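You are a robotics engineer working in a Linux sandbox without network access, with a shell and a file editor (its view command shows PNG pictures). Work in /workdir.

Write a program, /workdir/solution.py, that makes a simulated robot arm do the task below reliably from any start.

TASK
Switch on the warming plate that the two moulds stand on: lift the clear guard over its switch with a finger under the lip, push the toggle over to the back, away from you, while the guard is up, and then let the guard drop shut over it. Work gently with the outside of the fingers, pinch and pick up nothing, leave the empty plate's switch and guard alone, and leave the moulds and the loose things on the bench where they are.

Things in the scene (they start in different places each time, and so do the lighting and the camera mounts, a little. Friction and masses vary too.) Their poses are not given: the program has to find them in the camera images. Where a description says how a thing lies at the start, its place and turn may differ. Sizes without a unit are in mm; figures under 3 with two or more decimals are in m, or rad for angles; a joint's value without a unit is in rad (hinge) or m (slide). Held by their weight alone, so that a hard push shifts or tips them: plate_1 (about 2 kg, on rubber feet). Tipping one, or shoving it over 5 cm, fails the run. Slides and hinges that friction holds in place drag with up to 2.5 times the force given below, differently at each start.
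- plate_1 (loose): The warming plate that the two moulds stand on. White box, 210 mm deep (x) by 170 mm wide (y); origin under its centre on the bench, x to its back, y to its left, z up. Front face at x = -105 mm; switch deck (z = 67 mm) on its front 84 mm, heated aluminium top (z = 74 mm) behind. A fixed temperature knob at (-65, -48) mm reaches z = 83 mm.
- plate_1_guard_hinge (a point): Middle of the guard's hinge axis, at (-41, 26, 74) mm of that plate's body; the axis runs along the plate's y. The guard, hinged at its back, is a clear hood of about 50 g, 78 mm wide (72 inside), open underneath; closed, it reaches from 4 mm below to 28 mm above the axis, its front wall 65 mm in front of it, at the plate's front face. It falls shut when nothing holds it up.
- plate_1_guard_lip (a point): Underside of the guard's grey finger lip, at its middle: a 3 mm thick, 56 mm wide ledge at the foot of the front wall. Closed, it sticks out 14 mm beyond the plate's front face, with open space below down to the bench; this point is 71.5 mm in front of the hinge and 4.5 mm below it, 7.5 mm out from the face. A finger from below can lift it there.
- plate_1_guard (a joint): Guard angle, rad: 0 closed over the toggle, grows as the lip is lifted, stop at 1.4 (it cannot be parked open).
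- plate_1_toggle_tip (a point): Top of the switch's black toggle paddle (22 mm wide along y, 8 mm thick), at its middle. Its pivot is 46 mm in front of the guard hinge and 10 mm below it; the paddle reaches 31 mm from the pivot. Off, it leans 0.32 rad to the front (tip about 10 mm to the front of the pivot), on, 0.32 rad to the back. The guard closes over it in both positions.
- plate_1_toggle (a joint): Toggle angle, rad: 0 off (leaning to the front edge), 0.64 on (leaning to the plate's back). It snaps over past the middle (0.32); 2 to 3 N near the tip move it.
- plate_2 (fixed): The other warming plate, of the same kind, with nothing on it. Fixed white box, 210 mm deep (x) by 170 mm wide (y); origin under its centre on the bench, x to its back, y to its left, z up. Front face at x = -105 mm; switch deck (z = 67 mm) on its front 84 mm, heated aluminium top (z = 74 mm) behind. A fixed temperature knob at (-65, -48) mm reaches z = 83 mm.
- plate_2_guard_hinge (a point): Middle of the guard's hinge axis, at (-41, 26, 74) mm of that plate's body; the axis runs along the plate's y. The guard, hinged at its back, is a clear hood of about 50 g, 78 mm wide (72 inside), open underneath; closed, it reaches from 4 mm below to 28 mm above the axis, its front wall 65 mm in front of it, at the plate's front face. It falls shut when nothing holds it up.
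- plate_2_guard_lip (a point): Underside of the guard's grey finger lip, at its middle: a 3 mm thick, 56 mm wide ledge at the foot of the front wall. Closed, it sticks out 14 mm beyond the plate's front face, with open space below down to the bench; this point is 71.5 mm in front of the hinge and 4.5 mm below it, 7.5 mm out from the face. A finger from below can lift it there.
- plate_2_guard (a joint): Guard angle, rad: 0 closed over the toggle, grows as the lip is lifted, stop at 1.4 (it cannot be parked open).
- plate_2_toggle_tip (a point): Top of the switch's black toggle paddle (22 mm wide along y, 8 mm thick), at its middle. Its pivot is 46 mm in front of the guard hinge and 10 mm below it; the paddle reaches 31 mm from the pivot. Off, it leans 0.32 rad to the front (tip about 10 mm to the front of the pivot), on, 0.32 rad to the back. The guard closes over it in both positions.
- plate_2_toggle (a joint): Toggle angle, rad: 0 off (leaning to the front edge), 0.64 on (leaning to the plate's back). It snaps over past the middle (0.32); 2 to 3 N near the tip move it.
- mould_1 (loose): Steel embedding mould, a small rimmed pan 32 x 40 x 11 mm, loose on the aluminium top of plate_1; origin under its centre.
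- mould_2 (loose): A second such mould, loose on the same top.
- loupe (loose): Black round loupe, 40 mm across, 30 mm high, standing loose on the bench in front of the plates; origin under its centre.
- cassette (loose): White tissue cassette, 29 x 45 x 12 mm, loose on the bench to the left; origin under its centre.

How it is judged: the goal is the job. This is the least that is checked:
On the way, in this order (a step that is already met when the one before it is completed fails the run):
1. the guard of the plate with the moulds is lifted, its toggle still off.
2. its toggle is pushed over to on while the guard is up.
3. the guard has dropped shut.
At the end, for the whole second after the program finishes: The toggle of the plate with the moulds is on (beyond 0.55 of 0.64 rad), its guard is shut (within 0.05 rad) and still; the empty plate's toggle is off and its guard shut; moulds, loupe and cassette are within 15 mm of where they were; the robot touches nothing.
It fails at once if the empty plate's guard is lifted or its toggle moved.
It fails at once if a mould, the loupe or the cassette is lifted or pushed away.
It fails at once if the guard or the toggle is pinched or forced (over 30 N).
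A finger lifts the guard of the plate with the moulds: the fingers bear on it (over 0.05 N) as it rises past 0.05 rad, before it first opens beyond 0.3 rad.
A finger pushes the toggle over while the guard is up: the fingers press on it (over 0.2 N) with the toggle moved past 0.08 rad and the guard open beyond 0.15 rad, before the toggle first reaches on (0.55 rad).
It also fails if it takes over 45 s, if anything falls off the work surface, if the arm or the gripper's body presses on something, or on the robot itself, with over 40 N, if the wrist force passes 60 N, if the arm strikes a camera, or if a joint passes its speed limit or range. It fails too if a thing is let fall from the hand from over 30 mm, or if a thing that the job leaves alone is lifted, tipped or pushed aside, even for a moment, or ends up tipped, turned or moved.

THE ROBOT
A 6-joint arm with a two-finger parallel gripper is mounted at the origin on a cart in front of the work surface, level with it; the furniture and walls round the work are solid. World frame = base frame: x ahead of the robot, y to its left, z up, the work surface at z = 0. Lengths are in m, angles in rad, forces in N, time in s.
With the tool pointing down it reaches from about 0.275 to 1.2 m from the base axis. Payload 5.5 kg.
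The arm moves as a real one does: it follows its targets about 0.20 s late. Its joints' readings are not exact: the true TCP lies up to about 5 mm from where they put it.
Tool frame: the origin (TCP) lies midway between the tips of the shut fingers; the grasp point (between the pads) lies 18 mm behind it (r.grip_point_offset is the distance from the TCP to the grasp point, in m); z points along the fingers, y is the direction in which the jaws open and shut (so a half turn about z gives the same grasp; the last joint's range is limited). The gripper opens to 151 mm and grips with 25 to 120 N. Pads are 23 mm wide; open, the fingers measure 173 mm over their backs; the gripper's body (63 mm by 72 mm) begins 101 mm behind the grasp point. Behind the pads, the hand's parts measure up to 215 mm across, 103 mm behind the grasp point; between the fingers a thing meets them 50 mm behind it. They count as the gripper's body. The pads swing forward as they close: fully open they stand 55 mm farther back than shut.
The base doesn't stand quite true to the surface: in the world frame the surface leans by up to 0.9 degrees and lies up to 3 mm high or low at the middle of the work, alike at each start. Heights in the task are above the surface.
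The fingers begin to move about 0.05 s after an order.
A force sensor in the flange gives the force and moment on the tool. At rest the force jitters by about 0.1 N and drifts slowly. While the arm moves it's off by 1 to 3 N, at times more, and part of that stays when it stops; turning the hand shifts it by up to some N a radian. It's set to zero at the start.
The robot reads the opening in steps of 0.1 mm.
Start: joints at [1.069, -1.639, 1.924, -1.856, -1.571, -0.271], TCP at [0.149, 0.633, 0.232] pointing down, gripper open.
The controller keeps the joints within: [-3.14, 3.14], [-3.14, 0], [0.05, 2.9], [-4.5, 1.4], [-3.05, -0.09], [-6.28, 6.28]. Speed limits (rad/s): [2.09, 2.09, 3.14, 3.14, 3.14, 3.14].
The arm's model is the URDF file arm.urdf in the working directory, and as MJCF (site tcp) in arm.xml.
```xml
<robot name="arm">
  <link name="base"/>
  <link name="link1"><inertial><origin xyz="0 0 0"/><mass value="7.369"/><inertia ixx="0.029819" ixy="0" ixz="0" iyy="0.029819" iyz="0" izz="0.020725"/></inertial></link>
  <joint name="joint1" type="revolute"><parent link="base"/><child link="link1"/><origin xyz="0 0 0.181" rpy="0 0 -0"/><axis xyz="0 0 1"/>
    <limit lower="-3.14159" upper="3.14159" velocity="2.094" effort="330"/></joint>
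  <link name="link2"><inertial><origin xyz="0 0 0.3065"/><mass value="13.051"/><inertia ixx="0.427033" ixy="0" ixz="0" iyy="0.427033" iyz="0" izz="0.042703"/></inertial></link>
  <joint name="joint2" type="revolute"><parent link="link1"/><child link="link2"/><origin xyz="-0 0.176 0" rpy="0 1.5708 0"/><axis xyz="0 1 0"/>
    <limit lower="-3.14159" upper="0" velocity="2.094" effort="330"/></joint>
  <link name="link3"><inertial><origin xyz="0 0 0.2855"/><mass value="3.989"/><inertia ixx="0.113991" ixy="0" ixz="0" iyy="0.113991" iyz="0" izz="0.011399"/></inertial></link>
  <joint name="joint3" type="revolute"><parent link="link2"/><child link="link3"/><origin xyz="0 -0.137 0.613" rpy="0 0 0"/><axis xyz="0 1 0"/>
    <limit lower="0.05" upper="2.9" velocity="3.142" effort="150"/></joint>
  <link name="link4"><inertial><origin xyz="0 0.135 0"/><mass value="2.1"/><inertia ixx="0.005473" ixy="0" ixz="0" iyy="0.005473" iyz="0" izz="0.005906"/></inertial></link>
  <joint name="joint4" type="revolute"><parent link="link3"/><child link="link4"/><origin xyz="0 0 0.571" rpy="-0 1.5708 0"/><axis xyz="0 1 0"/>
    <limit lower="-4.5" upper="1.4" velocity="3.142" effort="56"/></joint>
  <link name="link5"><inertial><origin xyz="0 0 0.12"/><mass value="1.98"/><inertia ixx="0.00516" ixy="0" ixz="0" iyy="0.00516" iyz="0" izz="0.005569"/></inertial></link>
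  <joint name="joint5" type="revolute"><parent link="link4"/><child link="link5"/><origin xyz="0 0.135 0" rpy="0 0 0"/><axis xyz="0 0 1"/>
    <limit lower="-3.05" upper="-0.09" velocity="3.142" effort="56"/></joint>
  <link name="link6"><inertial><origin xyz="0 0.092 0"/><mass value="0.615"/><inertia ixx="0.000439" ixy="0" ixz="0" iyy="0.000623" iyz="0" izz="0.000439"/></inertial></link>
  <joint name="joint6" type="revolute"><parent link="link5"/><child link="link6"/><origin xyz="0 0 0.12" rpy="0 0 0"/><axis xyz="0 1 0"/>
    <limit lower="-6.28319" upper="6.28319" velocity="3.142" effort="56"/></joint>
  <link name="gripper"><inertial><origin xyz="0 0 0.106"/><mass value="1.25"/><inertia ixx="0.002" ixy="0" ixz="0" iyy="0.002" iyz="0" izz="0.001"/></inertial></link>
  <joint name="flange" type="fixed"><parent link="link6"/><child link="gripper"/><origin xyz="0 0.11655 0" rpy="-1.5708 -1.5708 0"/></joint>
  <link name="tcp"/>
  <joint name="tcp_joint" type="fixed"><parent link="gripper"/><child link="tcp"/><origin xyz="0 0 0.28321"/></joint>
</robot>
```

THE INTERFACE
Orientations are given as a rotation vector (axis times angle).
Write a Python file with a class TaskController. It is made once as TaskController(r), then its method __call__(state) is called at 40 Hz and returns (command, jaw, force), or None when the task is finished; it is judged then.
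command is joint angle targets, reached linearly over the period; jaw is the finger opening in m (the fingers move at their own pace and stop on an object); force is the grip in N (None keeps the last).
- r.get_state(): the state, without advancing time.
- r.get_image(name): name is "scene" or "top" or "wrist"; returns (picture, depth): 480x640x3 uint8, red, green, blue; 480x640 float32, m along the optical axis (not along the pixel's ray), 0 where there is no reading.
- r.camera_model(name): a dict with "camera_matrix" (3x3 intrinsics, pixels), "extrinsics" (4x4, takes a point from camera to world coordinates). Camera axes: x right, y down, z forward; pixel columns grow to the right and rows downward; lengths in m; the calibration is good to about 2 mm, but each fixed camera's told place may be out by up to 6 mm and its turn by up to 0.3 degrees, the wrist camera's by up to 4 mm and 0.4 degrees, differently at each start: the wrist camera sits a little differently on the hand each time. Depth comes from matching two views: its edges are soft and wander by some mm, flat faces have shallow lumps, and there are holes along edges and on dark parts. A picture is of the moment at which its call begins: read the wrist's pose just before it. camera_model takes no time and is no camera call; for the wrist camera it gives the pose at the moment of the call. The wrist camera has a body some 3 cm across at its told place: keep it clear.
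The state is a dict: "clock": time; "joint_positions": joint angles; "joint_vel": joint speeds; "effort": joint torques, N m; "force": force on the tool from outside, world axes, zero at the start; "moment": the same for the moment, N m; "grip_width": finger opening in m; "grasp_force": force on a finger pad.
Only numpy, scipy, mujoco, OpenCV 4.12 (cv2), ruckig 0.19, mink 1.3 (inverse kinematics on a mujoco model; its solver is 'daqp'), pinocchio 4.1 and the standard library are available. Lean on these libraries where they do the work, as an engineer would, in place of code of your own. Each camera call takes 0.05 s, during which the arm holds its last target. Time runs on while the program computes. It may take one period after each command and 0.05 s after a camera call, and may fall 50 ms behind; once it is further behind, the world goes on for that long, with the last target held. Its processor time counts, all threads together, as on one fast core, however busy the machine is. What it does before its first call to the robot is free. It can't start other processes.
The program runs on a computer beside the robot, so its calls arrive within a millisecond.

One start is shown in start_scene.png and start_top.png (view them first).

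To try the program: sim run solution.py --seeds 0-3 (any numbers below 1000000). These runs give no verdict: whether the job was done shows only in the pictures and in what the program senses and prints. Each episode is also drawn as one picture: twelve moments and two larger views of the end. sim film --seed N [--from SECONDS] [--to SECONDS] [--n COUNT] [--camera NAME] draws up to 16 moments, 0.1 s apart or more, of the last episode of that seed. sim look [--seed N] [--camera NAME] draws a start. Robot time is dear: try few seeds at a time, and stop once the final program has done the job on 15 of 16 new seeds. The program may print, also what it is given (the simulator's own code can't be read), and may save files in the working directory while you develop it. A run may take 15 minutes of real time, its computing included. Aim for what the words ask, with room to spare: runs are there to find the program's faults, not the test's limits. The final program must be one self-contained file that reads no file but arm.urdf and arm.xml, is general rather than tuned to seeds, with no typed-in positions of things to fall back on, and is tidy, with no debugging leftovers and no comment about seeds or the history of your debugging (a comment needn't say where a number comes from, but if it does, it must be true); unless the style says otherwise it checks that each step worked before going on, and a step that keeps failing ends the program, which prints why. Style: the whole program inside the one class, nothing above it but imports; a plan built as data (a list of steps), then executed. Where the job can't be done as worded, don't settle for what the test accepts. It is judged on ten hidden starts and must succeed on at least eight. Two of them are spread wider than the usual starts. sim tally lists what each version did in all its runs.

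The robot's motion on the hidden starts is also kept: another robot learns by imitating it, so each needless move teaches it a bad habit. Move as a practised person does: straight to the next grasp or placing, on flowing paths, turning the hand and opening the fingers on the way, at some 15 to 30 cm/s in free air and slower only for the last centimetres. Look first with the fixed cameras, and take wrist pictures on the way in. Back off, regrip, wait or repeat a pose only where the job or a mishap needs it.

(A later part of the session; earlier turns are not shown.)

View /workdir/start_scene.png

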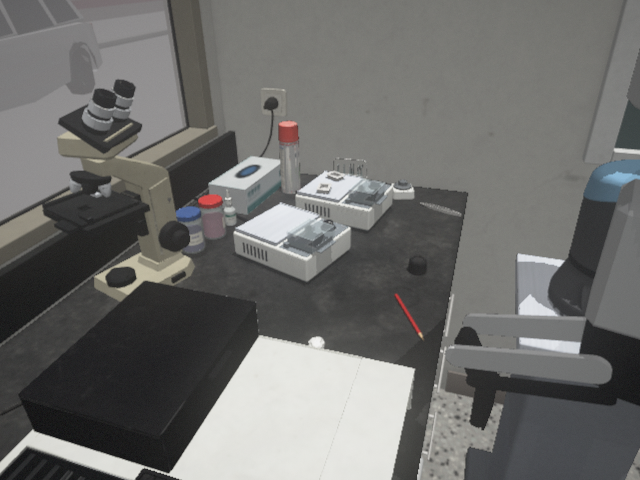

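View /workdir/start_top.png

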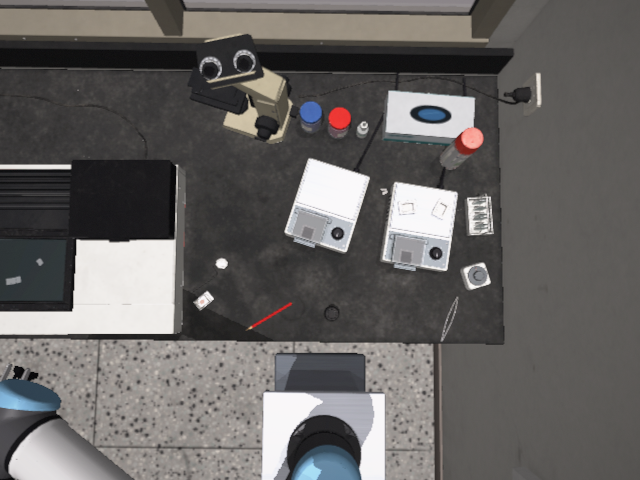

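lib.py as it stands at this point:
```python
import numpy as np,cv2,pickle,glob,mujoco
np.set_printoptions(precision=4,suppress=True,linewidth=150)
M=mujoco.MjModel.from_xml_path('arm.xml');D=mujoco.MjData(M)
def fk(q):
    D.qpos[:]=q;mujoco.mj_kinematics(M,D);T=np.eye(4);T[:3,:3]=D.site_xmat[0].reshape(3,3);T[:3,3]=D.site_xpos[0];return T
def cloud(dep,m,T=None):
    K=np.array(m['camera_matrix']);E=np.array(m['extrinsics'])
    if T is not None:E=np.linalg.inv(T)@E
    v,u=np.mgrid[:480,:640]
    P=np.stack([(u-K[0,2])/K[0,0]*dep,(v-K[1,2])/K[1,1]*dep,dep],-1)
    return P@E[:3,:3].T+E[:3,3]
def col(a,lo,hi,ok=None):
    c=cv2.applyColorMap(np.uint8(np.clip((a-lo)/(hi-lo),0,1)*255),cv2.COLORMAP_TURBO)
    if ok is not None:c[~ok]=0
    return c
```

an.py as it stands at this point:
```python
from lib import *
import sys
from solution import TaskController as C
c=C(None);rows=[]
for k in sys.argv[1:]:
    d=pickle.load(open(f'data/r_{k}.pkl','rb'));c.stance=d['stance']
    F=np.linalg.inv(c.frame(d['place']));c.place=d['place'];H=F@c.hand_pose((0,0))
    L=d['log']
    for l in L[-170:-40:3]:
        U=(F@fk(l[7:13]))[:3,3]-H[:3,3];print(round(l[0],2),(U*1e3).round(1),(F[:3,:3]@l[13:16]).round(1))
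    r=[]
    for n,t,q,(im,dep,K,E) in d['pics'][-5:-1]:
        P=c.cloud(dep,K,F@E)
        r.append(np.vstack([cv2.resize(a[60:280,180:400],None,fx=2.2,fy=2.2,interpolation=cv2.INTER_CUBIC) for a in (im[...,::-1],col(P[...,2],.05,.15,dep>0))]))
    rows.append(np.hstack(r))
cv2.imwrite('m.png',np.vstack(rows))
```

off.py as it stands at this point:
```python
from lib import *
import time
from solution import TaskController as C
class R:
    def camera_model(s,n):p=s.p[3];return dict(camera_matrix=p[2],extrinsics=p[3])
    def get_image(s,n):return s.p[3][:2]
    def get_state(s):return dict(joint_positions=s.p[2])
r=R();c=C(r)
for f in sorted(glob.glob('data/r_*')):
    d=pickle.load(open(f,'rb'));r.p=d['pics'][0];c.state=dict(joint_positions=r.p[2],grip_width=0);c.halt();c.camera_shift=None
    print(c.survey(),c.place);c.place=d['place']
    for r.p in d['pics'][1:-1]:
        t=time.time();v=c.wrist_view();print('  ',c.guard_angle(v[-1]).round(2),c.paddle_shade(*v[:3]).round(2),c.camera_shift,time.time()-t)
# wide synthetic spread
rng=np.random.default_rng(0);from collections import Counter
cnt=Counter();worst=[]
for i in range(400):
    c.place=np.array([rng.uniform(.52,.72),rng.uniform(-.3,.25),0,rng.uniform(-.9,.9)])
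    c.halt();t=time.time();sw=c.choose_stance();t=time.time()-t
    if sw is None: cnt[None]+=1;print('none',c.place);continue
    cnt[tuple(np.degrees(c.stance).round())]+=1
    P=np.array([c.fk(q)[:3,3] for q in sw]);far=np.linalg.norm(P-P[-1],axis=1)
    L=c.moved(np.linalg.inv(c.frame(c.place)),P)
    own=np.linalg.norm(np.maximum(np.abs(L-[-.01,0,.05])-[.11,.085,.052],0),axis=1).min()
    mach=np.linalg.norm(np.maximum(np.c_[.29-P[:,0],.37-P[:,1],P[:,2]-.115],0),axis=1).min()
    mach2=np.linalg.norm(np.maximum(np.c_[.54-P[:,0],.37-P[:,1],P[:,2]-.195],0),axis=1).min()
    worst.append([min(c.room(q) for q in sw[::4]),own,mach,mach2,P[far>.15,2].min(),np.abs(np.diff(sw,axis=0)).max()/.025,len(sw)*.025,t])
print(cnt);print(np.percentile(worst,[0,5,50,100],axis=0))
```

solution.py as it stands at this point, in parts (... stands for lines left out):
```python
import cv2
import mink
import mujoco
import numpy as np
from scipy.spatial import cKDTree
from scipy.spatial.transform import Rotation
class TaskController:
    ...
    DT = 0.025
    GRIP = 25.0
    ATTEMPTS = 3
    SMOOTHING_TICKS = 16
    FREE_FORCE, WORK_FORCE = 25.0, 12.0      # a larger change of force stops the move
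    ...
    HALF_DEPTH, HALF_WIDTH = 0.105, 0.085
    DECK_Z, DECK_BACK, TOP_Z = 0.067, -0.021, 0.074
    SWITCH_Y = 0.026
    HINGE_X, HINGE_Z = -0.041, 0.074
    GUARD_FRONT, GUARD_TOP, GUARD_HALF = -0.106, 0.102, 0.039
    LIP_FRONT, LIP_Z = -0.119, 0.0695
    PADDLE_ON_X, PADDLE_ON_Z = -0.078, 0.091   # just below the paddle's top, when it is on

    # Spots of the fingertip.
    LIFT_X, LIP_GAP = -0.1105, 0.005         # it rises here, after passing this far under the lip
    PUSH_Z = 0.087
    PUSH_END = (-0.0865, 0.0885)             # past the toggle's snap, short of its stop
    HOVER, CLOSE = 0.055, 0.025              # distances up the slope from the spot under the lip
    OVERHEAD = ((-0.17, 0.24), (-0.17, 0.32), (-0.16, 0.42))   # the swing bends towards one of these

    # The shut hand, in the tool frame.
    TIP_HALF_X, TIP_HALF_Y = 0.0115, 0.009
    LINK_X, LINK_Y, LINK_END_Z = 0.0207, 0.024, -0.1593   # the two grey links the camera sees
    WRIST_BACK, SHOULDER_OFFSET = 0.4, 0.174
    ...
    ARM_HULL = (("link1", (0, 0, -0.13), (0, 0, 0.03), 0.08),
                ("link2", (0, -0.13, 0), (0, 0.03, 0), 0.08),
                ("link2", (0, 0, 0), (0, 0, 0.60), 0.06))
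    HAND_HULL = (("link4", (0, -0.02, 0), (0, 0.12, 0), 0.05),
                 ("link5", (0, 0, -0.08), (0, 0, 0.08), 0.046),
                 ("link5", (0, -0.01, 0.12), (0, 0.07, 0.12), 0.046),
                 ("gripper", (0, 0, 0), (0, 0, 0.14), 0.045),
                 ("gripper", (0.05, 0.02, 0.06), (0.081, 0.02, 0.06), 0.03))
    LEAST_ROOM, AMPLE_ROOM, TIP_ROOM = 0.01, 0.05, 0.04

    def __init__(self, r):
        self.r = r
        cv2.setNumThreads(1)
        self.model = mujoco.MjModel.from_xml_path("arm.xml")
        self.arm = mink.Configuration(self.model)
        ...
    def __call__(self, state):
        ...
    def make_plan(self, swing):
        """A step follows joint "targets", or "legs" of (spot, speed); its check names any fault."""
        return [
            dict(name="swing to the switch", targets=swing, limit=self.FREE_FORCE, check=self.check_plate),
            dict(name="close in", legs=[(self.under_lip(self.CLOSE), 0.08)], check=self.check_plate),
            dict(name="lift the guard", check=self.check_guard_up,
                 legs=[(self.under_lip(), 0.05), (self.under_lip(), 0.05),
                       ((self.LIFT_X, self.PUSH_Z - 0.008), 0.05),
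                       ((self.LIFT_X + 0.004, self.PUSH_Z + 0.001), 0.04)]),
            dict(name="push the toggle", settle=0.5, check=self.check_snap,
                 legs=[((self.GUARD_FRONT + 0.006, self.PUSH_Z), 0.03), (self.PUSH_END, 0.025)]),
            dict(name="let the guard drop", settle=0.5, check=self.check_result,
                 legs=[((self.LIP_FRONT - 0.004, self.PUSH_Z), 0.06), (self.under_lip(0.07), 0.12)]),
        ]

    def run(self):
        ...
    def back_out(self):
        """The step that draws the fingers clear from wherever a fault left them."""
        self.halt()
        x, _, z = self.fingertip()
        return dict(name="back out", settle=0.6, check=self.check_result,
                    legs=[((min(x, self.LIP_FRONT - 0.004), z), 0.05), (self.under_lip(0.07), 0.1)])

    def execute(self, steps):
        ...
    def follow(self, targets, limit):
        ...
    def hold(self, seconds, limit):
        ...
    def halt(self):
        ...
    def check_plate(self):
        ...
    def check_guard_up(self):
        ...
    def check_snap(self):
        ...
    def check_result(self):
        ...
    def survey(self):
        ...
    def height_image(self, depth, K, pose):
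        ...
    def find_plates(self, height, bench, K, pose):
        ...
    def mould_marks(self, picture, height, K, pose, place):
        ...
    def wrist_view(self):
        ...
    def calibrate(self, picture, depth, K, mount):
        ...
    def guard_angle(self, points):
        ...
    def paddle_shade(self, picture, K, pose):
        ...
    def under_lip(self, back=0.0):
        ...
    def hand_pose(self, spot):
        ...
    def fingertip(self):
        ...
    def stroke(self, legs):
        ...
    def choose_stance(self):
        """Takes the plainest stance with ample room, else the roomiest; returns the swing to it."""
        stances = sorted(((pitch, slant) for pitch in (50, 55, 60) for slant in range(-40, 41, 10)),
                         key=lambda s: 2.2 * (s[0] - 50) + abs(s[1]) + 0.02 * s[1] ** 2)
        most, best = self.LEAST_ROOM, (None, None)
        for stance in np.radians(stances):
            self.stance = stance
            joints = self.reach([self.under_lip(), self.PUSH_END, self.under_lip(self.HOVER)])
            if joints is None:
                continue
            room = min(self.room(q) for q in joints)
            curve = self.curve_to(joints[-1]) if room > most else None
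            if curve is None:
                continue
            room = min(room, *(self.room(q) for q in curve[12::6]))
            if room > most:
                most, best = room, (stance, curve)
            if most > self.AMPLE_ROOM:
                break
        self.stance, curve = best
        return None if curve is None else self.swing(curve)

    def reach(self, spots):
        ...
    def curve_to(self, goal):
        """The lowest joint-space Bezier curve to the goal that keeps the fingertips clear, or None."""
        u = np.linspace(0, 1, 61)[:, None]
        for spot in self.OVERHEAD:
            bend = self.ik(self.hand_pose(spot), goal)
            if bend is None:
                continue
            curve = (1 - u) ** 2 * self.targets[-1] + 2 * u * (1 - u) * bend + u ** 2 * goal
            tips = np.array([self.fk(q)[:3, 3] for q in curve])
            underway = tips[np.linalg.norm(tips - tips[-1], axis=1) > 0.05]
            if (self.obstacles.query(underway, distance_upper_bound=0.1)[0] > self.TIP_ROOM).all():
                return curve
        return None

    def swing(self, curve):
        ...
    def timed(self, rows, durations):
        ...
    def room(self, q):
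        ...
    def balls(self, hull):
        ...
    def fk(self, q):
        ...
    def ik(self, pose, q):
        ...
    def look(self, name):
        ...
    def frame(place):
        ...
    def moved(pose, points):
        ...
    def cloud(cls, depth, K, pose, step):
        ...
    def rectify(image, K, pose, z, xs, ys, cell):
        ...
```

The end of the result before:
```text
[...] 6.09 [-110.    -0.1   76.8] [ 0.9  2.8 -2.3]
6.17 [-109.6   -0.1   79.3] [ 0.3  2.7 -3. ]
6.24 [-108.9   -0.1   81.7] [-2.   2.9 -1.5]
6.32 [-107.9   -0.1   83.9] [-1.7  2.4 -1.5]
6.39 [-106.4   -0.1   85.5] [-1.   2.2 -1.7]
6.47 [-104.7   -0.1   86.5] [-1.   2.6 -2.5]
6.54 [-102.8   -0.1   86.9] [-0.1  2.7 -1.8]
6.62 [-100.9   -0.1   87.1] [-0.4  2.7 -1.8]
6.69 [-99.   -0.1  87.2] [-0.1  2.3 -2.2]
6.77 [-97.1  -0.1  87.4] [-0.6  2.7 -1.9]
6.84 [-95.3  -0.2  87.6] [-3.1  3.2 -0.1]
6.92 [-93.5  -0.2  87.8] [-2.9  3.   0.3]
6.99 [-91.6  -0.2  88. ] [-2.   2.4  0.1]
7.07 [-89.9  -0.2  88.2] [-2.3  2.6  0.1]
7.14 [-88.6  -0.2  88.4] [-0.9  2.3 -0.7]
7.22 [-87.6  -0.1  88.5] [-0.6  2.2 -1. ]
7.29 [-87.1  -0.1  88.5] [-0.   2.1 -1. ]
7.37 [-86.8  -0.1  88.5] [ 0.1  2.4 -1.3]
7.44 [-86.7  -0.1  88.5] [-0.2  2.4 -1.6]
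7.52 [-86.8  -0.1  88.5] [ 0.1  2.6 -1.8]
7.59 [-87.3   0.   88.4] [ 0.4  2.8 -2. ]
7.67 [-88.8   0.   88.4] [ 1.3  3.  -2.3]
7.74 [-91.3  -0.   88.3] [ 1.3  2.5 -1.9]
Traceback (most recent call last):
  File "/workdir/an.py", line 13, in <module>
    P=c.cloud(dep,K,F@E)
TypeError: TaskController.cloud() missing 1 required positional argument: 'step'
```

```bash
cd /workdir; sed -i "s/c.cloud(dep,K,F@E)/np.nan_to_num(c.cloud(dep,K,F@E,1))/;s/L\[-170:-40:3\]/L[-130:-45:3]/" an.py; python an.py 90340867 89107012 95478192
```

```text
5.86 [-111.8    0.1   51.5] [-0.3 -1.5  0.6]
5.93 [-111.2    0.1   52.2] [-0.5 -1.2  0.1]
6.01 [-110.8    0.1   54.3] [-0.2 -1.3 -0.1]
6.08 [-110.7    0.    57.2] [ 0.2 -1.4 -0.3]
6.16 [-110.6    0.    60.5] [-0.9 -1.2 -0.3]
6.23 [-110.6   -0.    64. ] [-1.3 -1.  -0.6]
6.31 [-110.5   -0.    67.6] [-0.8 -1.1 -0.8]
6.38 [-110.4   -0.1   71.3] [-0.3 -0.9 -0.6]
6.51 [-110.    -0.1   76.9] [ 0.8 -1.5 -0.2]
6.58 [-109.5   -0.1   79.4] [-0.3 -1.8 -0.4]
6.66 [-108.8   -0.1   81.8] [-0.6 -1.7  0.7]
6.73 [-107.9   -0.1   83.9] [-8.3 -1.2  2.5]
6.81 [-106.5   -0.2   85.5] [-3.4 -1.2  1.2]
6.88 [-104.8   -0.2   86.5] [-2.4 -0.9  0.2]
6.96 [-102.9   -0.2   87. ] [-1.8 -0.9  0.3]
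7.03 [-100.9   -0.1   87.1] [-1.6 -1.6  0. ]
7.11 [-99.   -0.1  87.2] [-1.9 -1.4  0.3]
7.18 [-97.2  -0.1  87.4] [-5.2 -0.9  2.2]
7.26 [-95.3  -0.2  87.6] [-3.9 -1.8  2.2]
7.33 [-93.4  -0.1  87.8] [-3.6 -1.1  2.1]
7.41 [-91.5  -0.1  88. ] [-2.4 -1.8  1.8]
7.48 [-89.9  -0.1  88.2] [-1.2 -1.1  1.3]
7.56 [-88.5  -0.1  88.3] [-0.8 -1.2  0.5]
7.63 [-87.6  -0.   88.4] [-0.9 -1.4  0.2]
7.71 [-87.    0.   88.4] [-1.1 -1.7  0.2]
7.78 [-86.8   0.   88.4] [-1.  -1.6  0.3]
7.86 [-86.6  -0.   88.5] [-1.2 -1.4  0.1]
7.93 [-86.7  -0.   88.5] [-0.4 -1.5 -0.2]
8.01 [-87.3   0.   88.4] [ 0.2 -1.   0. ]
4.68 [-111.9    0.    51.5] [-0.1 -1.7 -0.2]
4.75 [-111.3   -0.    52.1] [ 0.3 -1.8 -0.4]
4.82 [-110.8   -0.    54.3] [-0.3 -1.3 -0.2]
4.9 [-110.6   -0.    57.2] [-0.4 -1.7 -0.7]
4.97 [-110.6   -0.    60.5] [-0.9 -1.9 -0.8]
5.05 [-110.6   -0.    64. ] [ 0.2 -2.3 -0.8]
5.12 [-110.5   -0.    67.6] [ 0.7 -2.3 -0.5]
5.2 [-110.4    0.    71.3] [-0.1 -2.1 -0.6]
5.32 [-109.9    0.    76.9] [ 0.7 -2.3  0.2]
5.4 [-109.5    0.    79.4] [ 0.2 -1.8 -0.1]
5.48 [-108.8    0.    81.7] [-1.2 -1.7 -0.4]
5.55 [-108.     0.    83.7] [-6.4 -2.   1.4]
5.62 [-106.5    0.    85.3] [-1.6 -2.   0.4]
5.7 [-104.8    0.1   86.4] [-1.7 -1.5  0.9]
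5.78 [-102.8    0.    86.9] [-0.6 -2.1  0.3]
5.85 [-100.9   -0.    87. ] [-1.1 -2.   0.1]
5.92 [-99.    0.   87.2] [-1.7 -1.6 -0.2]
6.0 [-97.1   0.   87.3] [-5.3 -2.   1.8]
6.08 [-95.3   0.   87.4] [-3.9 -2.   2.3]
6.15 [-93.5   0.   87.7] [-3.6 -2.   2.1]
6.22 [-91.6   0.   87.9] [-3.3 -2.2  2. ]
6.3 [-89.9   0.   88.1] [-1.8 -2.1  2.3]
6.38 [-88.4   0.   88.3] [-1.4 -1.6  0.8]
6.45 [-87.5   0.   88.4] [-0.9 -2.1  1.1]
6.52 [-87.    0.   88.5] [-1.  -1.9  0.8]
6.6 [-86.8   0.   88.4] [-0.8 -1.7  1.1]
6.68 [-86.7   0.   88.5] [-0.6 -1.7  0.9]
6.75 [-86.7   0.   88.4] [ 0.  -1.4  0.6]
6.82 [-87.3   0.   88.5] [-0.1 -2.   0. ]
5.42 [-112.5    0.2   54.5] [-2.1 -0.5 -0.7]
5.5 [-111.5    0.2   54.6] [-2.6 -1.1 -1. ]
5.58 [-111.     0.1   56.1] [-2.4 -0.5 -0.7]
5.65 [-110.7    0.1   58.7] [-2.  -0.7 -1.3]
5.72 [-110.6   -0.    61.8] [-2.2 -1.3 -0.9]
5.8 [-110.6   -0.    65.2] [-3.  -0.8 -1.3]
5.88 [-110.5   -0.    68.8] [-2.2 -1.4 -1. ]
5.95 [-110.4   -0.    72.4] [-2.1 -0.9 -1.7]
6.08 [-109.9   -0.1   77.7] [-2.5 -0.8 -0.5]
6.15 [-109.4   -0.1   80.1] [-2.5 -0.6 -1.3]
6.22 [-108.6   -0.1   82.5] [-4.3 -1.1 -0.5]
6.3 [-107.4   -0.1   84.5] [-3.1 -1.7 -0.8]
6.38 [-105.9   -0.1   86. ] [-3.7 -0.7 -0.8]
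6.45 [-104.1   -0.1   86.6] [-3.5 -1.1 -0.2]
6.52 [-102.2   -0.1   87. ] [-3.2 -1.7 -1. ]
6.6 [-100.2   -0.1   87.1] [-3.6 -1.6 -0.9]
6.68 [-98.3  -0.   87.2] [-3.1 -1.1 -1.1]
6.75 [-96.5  -0.1  87.4] [-5.7 -0.7  1.3]
6.82 [-94.6  -0.1  87.6] [-5.3 -0.9  1.7]
6.9 [-92.8  -0.1  87.8] [-5.4 -0.9  1.2]
6.98 [-91.   -0.2  88.1] [-4.8 -1.2  0.9]
7.05 [-89.4  -0.1  88.2] [-4.  -1.   0.7]
7.12 [-88.1  -0.1  88.4] [-3.1 -1.1  0.4]
7.2 [-87.3  -0.   88.4] [-3.4 -1.2  0.2]
7.28 [-86.9  -0.   88.5] [-3.3 -1.4  0.4]
7.35 [-86.7  -0.   88.5] [-3.4 -0.8 -0.3]
7.42 [-86.6  -0.   88.5] [-3.2 -0.9 -0.4]
7.5 [-86.8  -0.   88.5] [-2.3 -0.8 -0.7]
7.58 [-87.7  -0.   88.5] [-1.6 -1.  -0.4]
```

```bash
cd /workdir; python - <<'E'
s=open('solution.py').read()
def rep(a,b):
    global s
    assert s.count(a)==1,a
    s=s.replace(a,b)
rep("""    PUSH_Z = 0.087
    PUSH_END = (-0.0865, 0.0885)             # past the toggle's snap, short of its stop
""","""    # The lift keeps to the lip's arc: sliding in under a low guard would wedge it on its hinge.
    LIFT_ARC = ((-0.1105, 0.074), (-0.109, 0.087), (-0.1058, 0.097))
    PUSH_START = (-0.102, 0.0875)
    PUSH_END = (-0.0865, 0.0885)             # past the toggle's snap, short of its stop
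    RELEASE = (-0.123, 0.088)                # just outside the lip's arc
""")
rep("""                 legs=[(self.under_lip(), 0.05), (self.under_lip(), 0.05),
                       ((self.LIFT_X, self.PUSH_Z - 0.008), 0.05),
                       ((self.LIFT_X + 0.004, self.PUSH_Z + 0.001), 0.04)]),""","""                 legs=[(spot, 0.05) for spot in (self.under_lip(), self.under_lip(), *self.LIFT_ARC)]),""")
rep("[((self.GUARD_FRONT + 0.006, self.PUSH_Z), 0.03), (self.PUSH_END, 0.025)]","[(self.PUSH_START, 0.035), (self.PUSH_END, 0.025)]")
rep("((self.LIP_FRONT - 0.004, self.PUSH_Z), 0.06), (self.under_lip(0.07), 0.12)","(self.RELEASE, 0.06), (self.under_lip(self.CLEAR), 0.12)")
rep("min(x, self.LIP_FRONT - 0.004), z), 0.05), (self.under_lip(0.07), 0.1)","min(x, self.RELEASE[0]), z), 0.05), (self.under_lip(self.CLEAR), 0.1)")
rep("HOVER, CLOSE = 0.055, 0.025              #","CLEAR, HOVER, CLOSE = 0.07, 0.055, 0.025  #")
rep("key=lambda s: 2.2 * (s[0] - 50) + abs","key=lambda s: 0.7 * (s[0] - 50) ** 2 + abs")
rep("LEAST_ROOM, AMPLE_ROOM, TIP_ROOM = 0.01, 0.05, 0.04","LEAST_ROOM, AMPLE_ROOM = 0.01, 0.045")
rep("""            underway = tips[np.linalg.norm(tips - tips[-1], axis=1) > 0.05]
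            if (self.obstacles.query(underway, distance_upper_bound=0.1)[0] > self.TIP_ROOM).all():
""","""            needed = np.interp(np.linalg.norm(tips - tips[-1], axis=1), [0.03, 0.05, 0.15], [0, 0.025, 0.045])
            if (self.obstacles.query(tips, distance_upper_bound=0.1)[0] >= needed).all():
""")
rep("> 0.9:","> 0.94:")
open('solution.py','w').write(s)
E
sed -i 's/cnt\[tuple(np.degrees(c.stance).round())\]/cnt[tuple(int(a) for a in np.degrees(c.stance).round())]/' off.py; python off.py | cut -c1-700
cat solution.py wrap.txt > dev.py
sed 's/for pitch in (50, 55, 60) for slant in range(-40, 41, 10)/for pitch in (60,) for slant in (-40,)/' dev.py > devA.py
sed 's/for pitch in (50, 55, 60) for slant in range(-40, 41, 10)/for pitch in (50,) for slant in (40,)/' dev.py > devB.py
sim run dev.py --seeds 5; sim run devA.py --seeds 3; sim run devB.py --seeds 0
```

```text
None [ 0.6728  0.039   0.0046 -0.2793]
   -0.0 1.0 [-0.0013  0.0001  0.0009] 0.012077808380126953
   -0.0 1.0 [-0.0013  0.0001  0.0009] 0.007913351058959961
   0.17 1.0 [-0.0013  0.0001  0.0009] 0.008081197738647461
   -0.0 0.86 [-0.0013  0.0001  0.0009] 0.007349967956542969
None [ 0.5327 -0.2427  0.0021  0.0698]
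   -0.0 1.0 [-0.0038 -0.0009 -0.0019] 0.010722637176513672
   -0.0 1.0 [-0.0038 -0.0009 -0.0019] 0.008334875106811523
   0.18 1.0 [-0.0038 -0.0009 -0.0019] 0.00906825065612793
   -0.0 0.8 [-0.0038 -0.0009 -0.0019] 0.008613109588623047
None [ 0.6297  0.2127  0.0112 -0.1396]
   -0.0 1.0 [ 0.001  -0.0008  0.0003] 0.012755632400512695
   -0.0 1.0 [ 0.001  -0.0008  0.0003] 0.009381771087646484
   0.36 1.02 [ 0.001  -0.0008  0.0003] 0.009567499160766602
   0.6 0.94 [ 0.001  -0.0008  0.0003] 0.008858919143676758
   -0.0 0.82 [ 0.001  -0.0008  0.0003] 0.008836746215820312
   -0.0 0.82 [ 0.001  -0.0008  0.0003] 0.008844375610351562
None [ 0.5295 -0.141  -0.0058  0.4189]
   0.01 1.0 [-0.0018  0.0001 -0.0033] 0.010493040084838867
   -0.0 1.0 [-0.0018  0.0001 -0.0033] 0.0074961185455322266
   0.15 1.0 [-0.0018  0.0001 -0.0033] 0.007916927337646484
   -0.0 0.87 [-0.0018  0.0001 -0.0033] 0.0069277286529541016
None [ 0.6738 -0.1637 -0.0001  0.6981]
   -0.0 1.0 [ 0.0007  0.0029 -0.0005] 0.009879112243652344
   -0.0 1.0 [ 0.0007  0.0029 -0.0005] 0.007140398025512695
   0.36 1.0 [ 0.0007  0.0029 -0.0005] 0.007310628890991211
   0.6 0.92 [ 0.0007  0.0029 -0.0005] 0.0071563720703125
   -0.0 0.83 [ 0.0007  0.0029 -0.0005] 0.006816387176513672
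   -0.0 0.83 [ 0.0007  0.0029 -0.0005] 0.006700992584228516
None [ 0.565  -0.1883  0.0081  0.0698]
   -0.0 1.0 [ 0.0021 -0.0002 -0.0015] 0.010486364364624023
   -0.0 1.0 [ 0.0021 -0.0002 -0.0015] 0.007139921188354492
   0.16 1.0 [ 0.0021 -0.0002 -0.0015] 0.00787210464477539
   -0.0 0.83 [ 0.0021 -0.0002 -0.0015] 0.006910800933837891
none [ 0.7055  0.2324  0.     -0.8735]
none [ 0.6278 -0.0565  0.      0.7758]
none [ 0.6732  0.2034  0.     -0.6707]
none [ 0.6547 -0.1251  0.      0.3796]
none [ 0.651   0.2025  0.     -0.7825]
none [ 0.6954  0.1921  0.     -0.8131]
none [ 0.6903  0.189   0.     -0.7641]
none [ 0.6433  0.2147  0.     -0.7891]
Counter({(50, 0): 62, (50, 10): 35, (50, -20): 34, (50, 20): 30, (50, -10): 27, (55, -20): 17, (60, -20): 17, (50, 30): 16, (60, 0): 16, (55, -30): 15, (60, 10): 14, (60, -30): 13, (55, -10): 11, (60, -10): 11, (50, 40): 11, (55, 30): 8, None: 8, (50, -30): 8, (55, 20): 8, (60, 40): 7, (60, 20): 6, (55, -40): 6, (50, -40): 5, (55, 40): 5, (55, 0): 4, (60, -40): 3, (60, 30): 2, (55, 10): 1})
[[0.0179 0.0258 0.0043 0.0155 0.156  0.3447 2.2    0.0058]
 [0.0459 0.028  0.0533 0.0306 0.1639 0.4622 2.425  0.0064]
 [0.0693 0.0345 0.099  0.1019 0.1783 0.6695 3.3375 0.0199]
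 [0.288  0.0384 0.1404 0.2424 0.2293 1.12   5.1    0.1152]]
seed 5: ran (10.66 s, 0.08 s of it while the program computed)
  peaks (forces smoothed over 0.04 s; joint_speed as a share of its limit): {'wrist_N': 3.81, 'joint_speed': 0.49}
  printed:
    The plate is on and its guard is shut.
    log 90340867 [ 0.542 -0.249  0.003  0.002] [ 50. -10.] [-3.9 -0.8 -1.9]
    marks 0; marks 494; fit [10.4  1.7  0.9] -3.8 ; fit [ 0.1 -0.3 -0.1] -0.1 ; guard 0.24; snap 3.5; guard -0.00; shade 0.80
seed 5 drawn, picture: /workdir/pics/film_14_5.png
1 run
seed 3: ran (9.42 s)
  peaks (forces smoothed over 0.04 s; joint_speed as a share of its limit): {'wrist_N': 4.32, 'joint_speed': 0.44}
  printed:
    The plate is on and its guard is shut.
    log 89107012 [ 0.676  0.041  0.004 -0.268] [ 60. -40.] [-1.2 -0.2  0.7]
    marks 500; marks 24; fit [ 2.4  1.8 -0.3] 0.7 ; fit [ 0.  -0.7  0. ] -0.0 ; guard 0.27; snap 3.4; guard -0.00; shade 0.93
seed 3 drawn, picture: /workdir/pics/film_15_3.png
1 run
seed 0: stopped at 0.18 s: the program stopped with an error, or used up its computing time (0.18 s, 0.08 s of it while the program computed)
  peaks (forces smoothed over 0.04 s; joint_speed as a share of its limit): {'wrist_N': 0.03, 'joint_speed': 0.0}
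  printed:
    AttributeError: 'NoneType' object has no attribute 'degrees'
    
    The above exception was the direct cause of the following exception:
    
    Traceback (most recent call last):
      File "/workdir/devB.py", line 511, in __call__
        k='%d'%s.pics[0][3][0].sum(); print('log',k,s.place.round(3),np.degrees(s.stance),(s.camera_shift*1e3).round(1));print('; '.join(s.notes))
                                                                     ~~~~~~~~~~^^^^^^^^^^
    TypeError: loop of ufunc does not support argument 0 of type NoneType which has no callable degrees method
    Stopped: there is no room to reach the switch
1 run
```

```bash
cd /workdir; sim run devB.py --seeds 1; python an.py 89107012 93600576 90340867 | awk 'NR<=58'
```

View /workdir/m.png

```text
seed 1: stopped at 0.18 s: the program stopped with an error, or used up its computing time (0.18 s, 0.07 s of it while the program computed)
  peaks (forces smoothed over 0.04 s; joint_speed as a share of its limit): {'wrist_N': 0.03, 'joint_speed': 0.0}
  printed:
    AttributeError: 'NoneType' object has no attribute 'degrees'
    
    The above exception was the direct cause of the following exception:
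    
    Traceback (most recent call last):
      File "/workdir/devB.py", line 511, in __call__
        k='%d'%s.pics[0][3][0].sum(); print('log',k,s.place.round(3),np.degrees(s.stance),(s.camera_shift*1e3).round(1));print('; '.join(s.notes))
                                                                     ~~~~~~~~~~^^^^^^^^^^
    TypeError: loop of ufunc does not support argument 0 of type NoneType which has no callable degrees method
    Stopped: there is no room to reach the switch
1 run
4.75 [-110.5    0.    56.8] [ 0.8 -1.5 -0.9]
4.82 [-110.5   -0.    60.3] [-0.7 -1.2 -1. ]
4.9 [-110.5   -0.    63.9] [-0.4 -1.6 -1.3]
4.97 [-110.4   -0.    67.6] [-0.3 -1.7 -1.2]
5.05 [-110.3   -0.    71.3] [ 0.9 -2.  -1.2]
5.12 [-110.1   -0.    75. ] [ 0.9 -1.9 -1. ]
5.2 [-109.7   -0.    78.7] [ 0.  -2.  -1.1]
5.32 [-109.    -0.    84.4] [ 0.9 -2.2 -0.4]
5.4 [-108.4   -0.    87.2] [ 0.4 -1.7 -0.5]
5.48 [-107.7   -0.    89.9] [ 0.2 -1.7 -1. ]
5.55 [-106.7   -0.1   92.1] [ 0.3 -1.9 -0.5]
5.62 [-105.8    0.    93. ] [-0.9 -1.9  0.2]
5.7 [-104.9    0.    92.7] [-1.1 -1.5  0.6]
5.78 [-103.9    0.    91.5] [-0.3 -2.   0.1]
5.85 [-102.7    0.    90.1] [-1.1 -2.  -0.1]
5.92 [-101.5    0.    88.9] [-1.9 -1.6 -0.4]
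6.0 [-99.9   0.   88.3] [-1.5 -1.8 -0.3]
6.08 [-98.2   0.   88.1] [-0.7 -1.8  0.2]
6.15 [-96.5   0.1  87.9] [-4.2 -2.2  1.6]
6.22 [-94.7   0.1  88. ] [-4.1 -2.3  1.6]
6.3 [-92.9   0.1  88.1] [-2.8 -2.   2.1]
6.38 [-91.    0.1  88.2] [-2.5 -1.3  1. ]
6.45 [-89.4   0.1  88.3] [-1.6 -1.8  1.5]
6.52 [-88.1   0.   88.4] [-1.5 -1.6  0.8]
6.6 [-87.3   0.   88.5] [-0.7 -1.3  1.2]
6.68 [-86.9   0.1  88.5] [-0.7 -1.4  0.8]
6.75 [-86.7   0.   88.5] [-0.5 -1.2  0.6]
6.82 [-86.6   0.   88.5] [-0.7 -1.6  0.4]
6.9 [-86.8  -0.1  88.5] [ 0.3 -1.6 -0.3]
7.39 [-107.9   -0.1   85.4] [-5.8  1.6 -2.2]
7.47 [-107.5   -0.1   86.7] [-5.5  1.8 -1.9]
7.54 [-107.3   -0.1   87.4] [-5.7  2.2 -2.1]
7.62 [-107.2   -0.1   87.7] [-5.3  2.  -2.6]
7.74 [-107.1   -0.1   88. ] [-4.9  1.3 -2.1]
7.82 [-107.1   -0.1   88. ] [-5.1  1.5 -1.9]
7.89 [-106.9   -0.1   88. ] [-5.1  1.5 -2.3]
7.97 [-106.4   -0.1   87.9] [-5.   1.1 -2. ]
8.04 [-105.3   -0.1   87.7] [-5.7  1.7 -2.1]
8.12 [-103.7   -0.1   87.5] [-5.2  1.8 -1.8]
8.19 [-101.8   -0.    87.4] [-4.8  2.1 -2.4]
8.27 [-99.9  -0.   87.3] [-5.6  2.  -2.4]
8.34 [-98.   -0.   87.4] [-5.4  1.2 -2.2]
8.42 [-96.2  -0.1  87.5] [-7.9  2.3 -0.5]
8.49 [-94.3  -0.2  87.7] [-7.2  1.8 -1. ]
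8.57 [-92.4  -0.2  87.9] [-7.   1.9 -1.1]
8.64 [-90.6  -0.2  88.2] [-6.6  2.  -1.1]
8.72 [-89.   -0.1  88.3] [-5.7  1.6 -1.7]
8.79 [-87.8  -0.1  88.4] [-4.7  1.7 -1.9]
8.87 [-87.1  -0.1  88.5] [-5.2  1.7 -1.7]
8.94 [-86.8  -0.   88.5] [-5.2  1.8 -2. ]
9.02 [-86.6  -0.   88.5] [-4.9  1.8 -2.3]
9.09 [-86.6  -0.   88.5] [-5.   1.7 -2.2]
9.22 [-86.5   0.   88.5] [-4.9  1.7 -2. ]
9.29 [-86.5   0.   88.5] [-4.9  2.1 -2. ]
9.37 [-86.7  -0.1  88.5] [-4.4  1.5 -2. ]
9.44 [-87.4  -0.   88.5] [-4.2  1.7 -2. ]
9.52 [-89.2   0.   88.4] [-3.8  1.9 -2. ]
9.59 [-92.3  -0.   88.4] [-3.5  2.1 -1.8]
```

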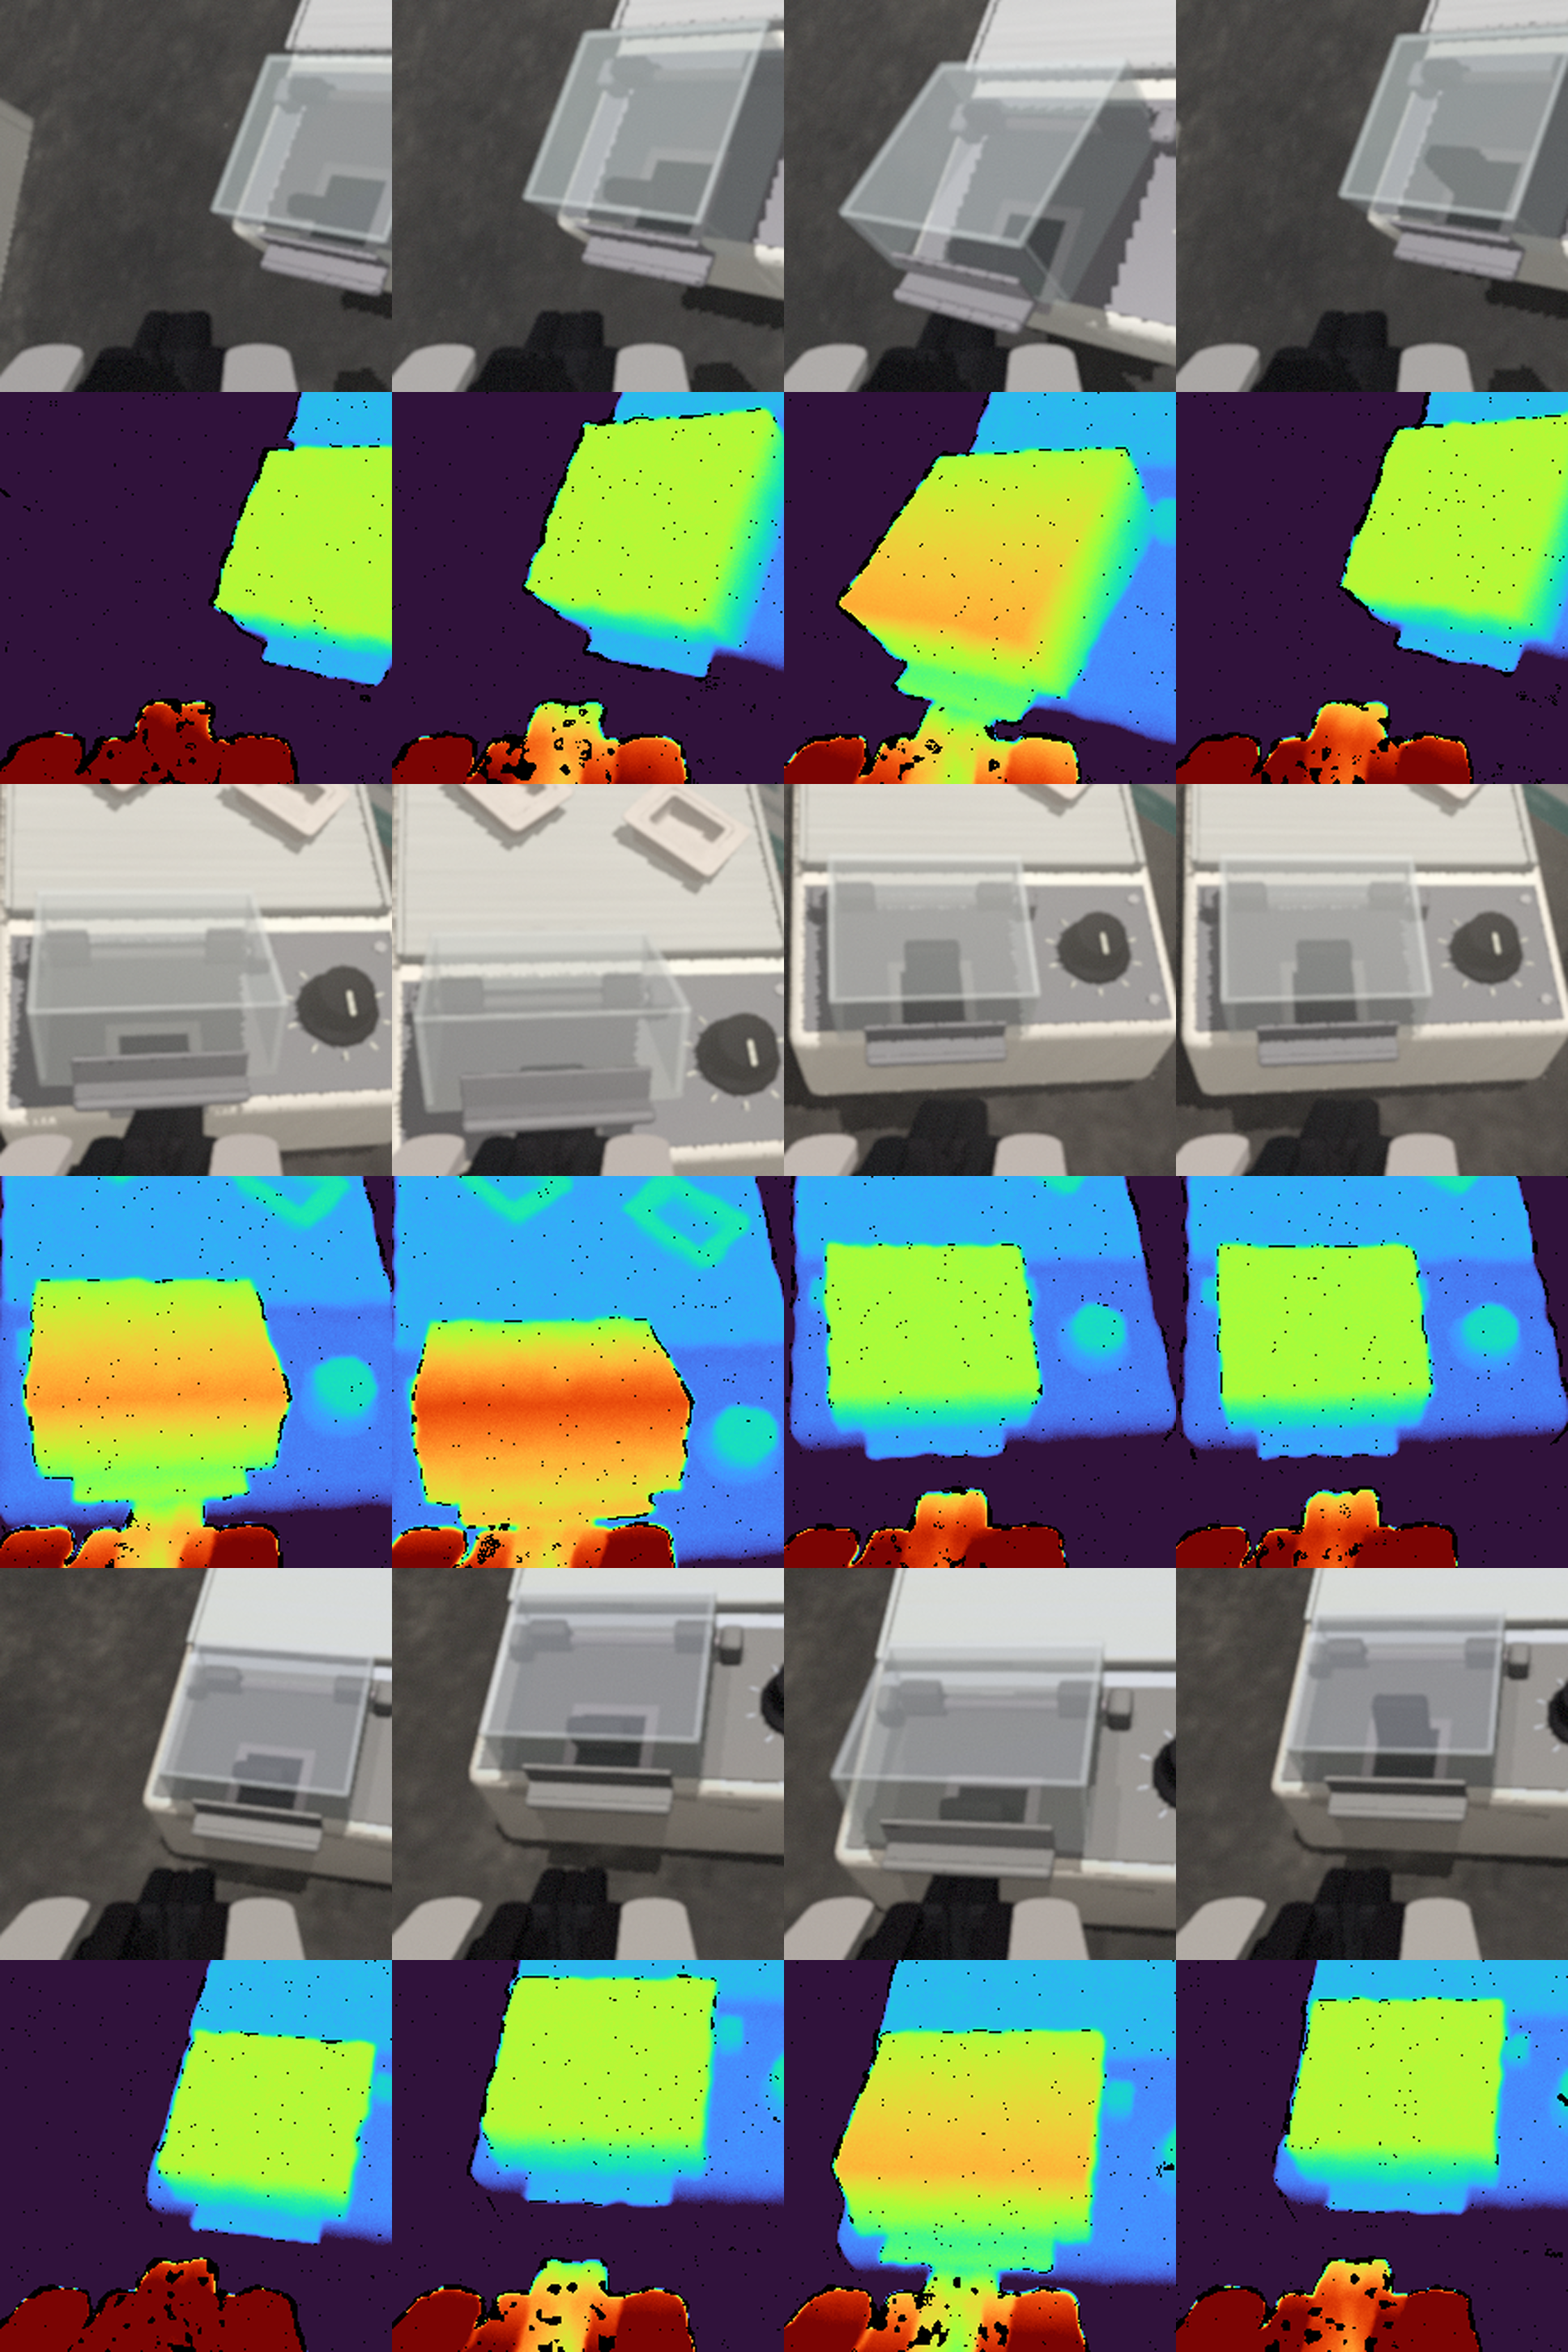

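```bash
cd /workdir; cat > sh.py <<'E'
from lib import *
import sys
from solution import TaskController as C
class R:
    def camera_model(s,n):p=s.p[3];return dict(camera_matrix=p[2],extrinsics=p[3])
    def get_image(s,n):return s.p[3][:2]
    def get_state(s):return dict(joint_positions=s.p[2])
r=R();c=C(r);cols=[]
import os
for f in sorted(glob.glob('data/r_*'),key=os.path.getmtime)[-int(sys.argv[1]):]:
    d=pickle.load(open(f,'rb'));c.place=d['place'];c.camera_shift=d['shift'];o=[];v_=[]
    W=[p for p in d['pics'] if p[0]=='wrist']
    for r.p in (W[1],W[-1]):
        v=c.wrist_view();v_.append(c.paddle_shade(*v[:3]))
        a=c.rectify(v[0],v[1],v[2],.0934,(-.12,-.05),(-.004,.056),.00025)[::-1,::-1,::-1].copy()
        a=np.uint8(np.clip((a-np.median(a))*2.5+128,0,255))
        for x in (-.0772,-.0968):cv2.line(a,(76,int((-.05-x)*4000)),(164,int((-.05-x)*4000)),(0,0,255))
        o.append(a)
    print(f,np.degrees(d['stance']),np.round(v_,2));cols.append(np.vstack(o))
while len(cols)%8:cols.append(cols[0]*0)
cv2.imwrite('m.png',np.vstack([np.hstack(cols[i:i+8]) for i in range(0,len(cols),8)]))
E
python sh.py 8
cat > off2.py <<'E'
from lib import *
from solution import TaskController as C
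from scipy.spatial import cKDTree
class R:
    def camera_model(s,n):p=s.p[3];return dict(camera_matrix=p[2],extrinsics=p[3])
    def get_image(s,n):return s.p[3][:2]
r=R();c=C(r)
d=pickle.load(open('data/r_95478192.pkl','rb'));r.p=d['pics'][0];c.state=dict(joint_positions=r.p[2]);c.halt();c.survey()
P=c.obstacles.data;P=P[~((P[:,0]>.4)&(P[:,0]<.78)&(abs(P[:,1])<.31)&(P[:,2]<.12))]
g=np.mgrid[-.105:.106:.01,-.085:.086:.01].reshape(2,-1).T;box=np.c_[g,np.where((g[:,0]<-.04)&(abs(g[:,1]-.026)<.039),.102,.07)]
rng=np.random.default_rng(0);n=0;from collections import Counter;cnt=Counter();base=cKDTree(P[:,:2])
while n<400:
    c.place=np.array([rng.uniform(.5,.74),rng.uniform(-.32,.26),0,rng.uniform(-.95,.95)])
    B=c.moved(c.frame(c.place),box)
    if B[:,1].max()>.35 or B[:,0].max()>.86: continue
    n+=1;c.obstacles=cKDTree(np.vstack([P,B]))
    if c.choose_stance() is None:print('none',c.place,c.moved(c.frame(c.place),np.array([-.119,.026,.07])))
    else:cnt[int(np.degrees(c.stance[0]).round())]+=1
print(cnt)
E
python off2.py
```

View /workdir/m.png

```text
data/r_91607551.pkl [50.  0.] [1.   0.82]
data/r_93600576.pkl [50. 10.] [1.   0.84]
data/r_92159362.pkl [50.  0.] [1.   0.87]
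data/r_95478192.pkl [ 50. -10.] [1.   0.83]
data/r_90340867.pkl [ 50. -10.] [1.  0.8]
data/r_89107012.pkl [ 60. -40.] [0.99 0.93]
none [ 0.6838  0.2109  0.     -0.7079] [0.6103 0.308  0.07  ]
none [ 0.6572  0.2099  0.     -0.826 ] [0.5957 0.3151 0.07  ]
none [ 0.7105  0.1989  0.     -0.8583] [0.6523 0.306  0.07  ]
none [ 0.7044  0.1956  0.     -0.8065] [0.6408 0.2995 0.07  ]
Counter({50: 325, 55: 54, 60: 17})
```

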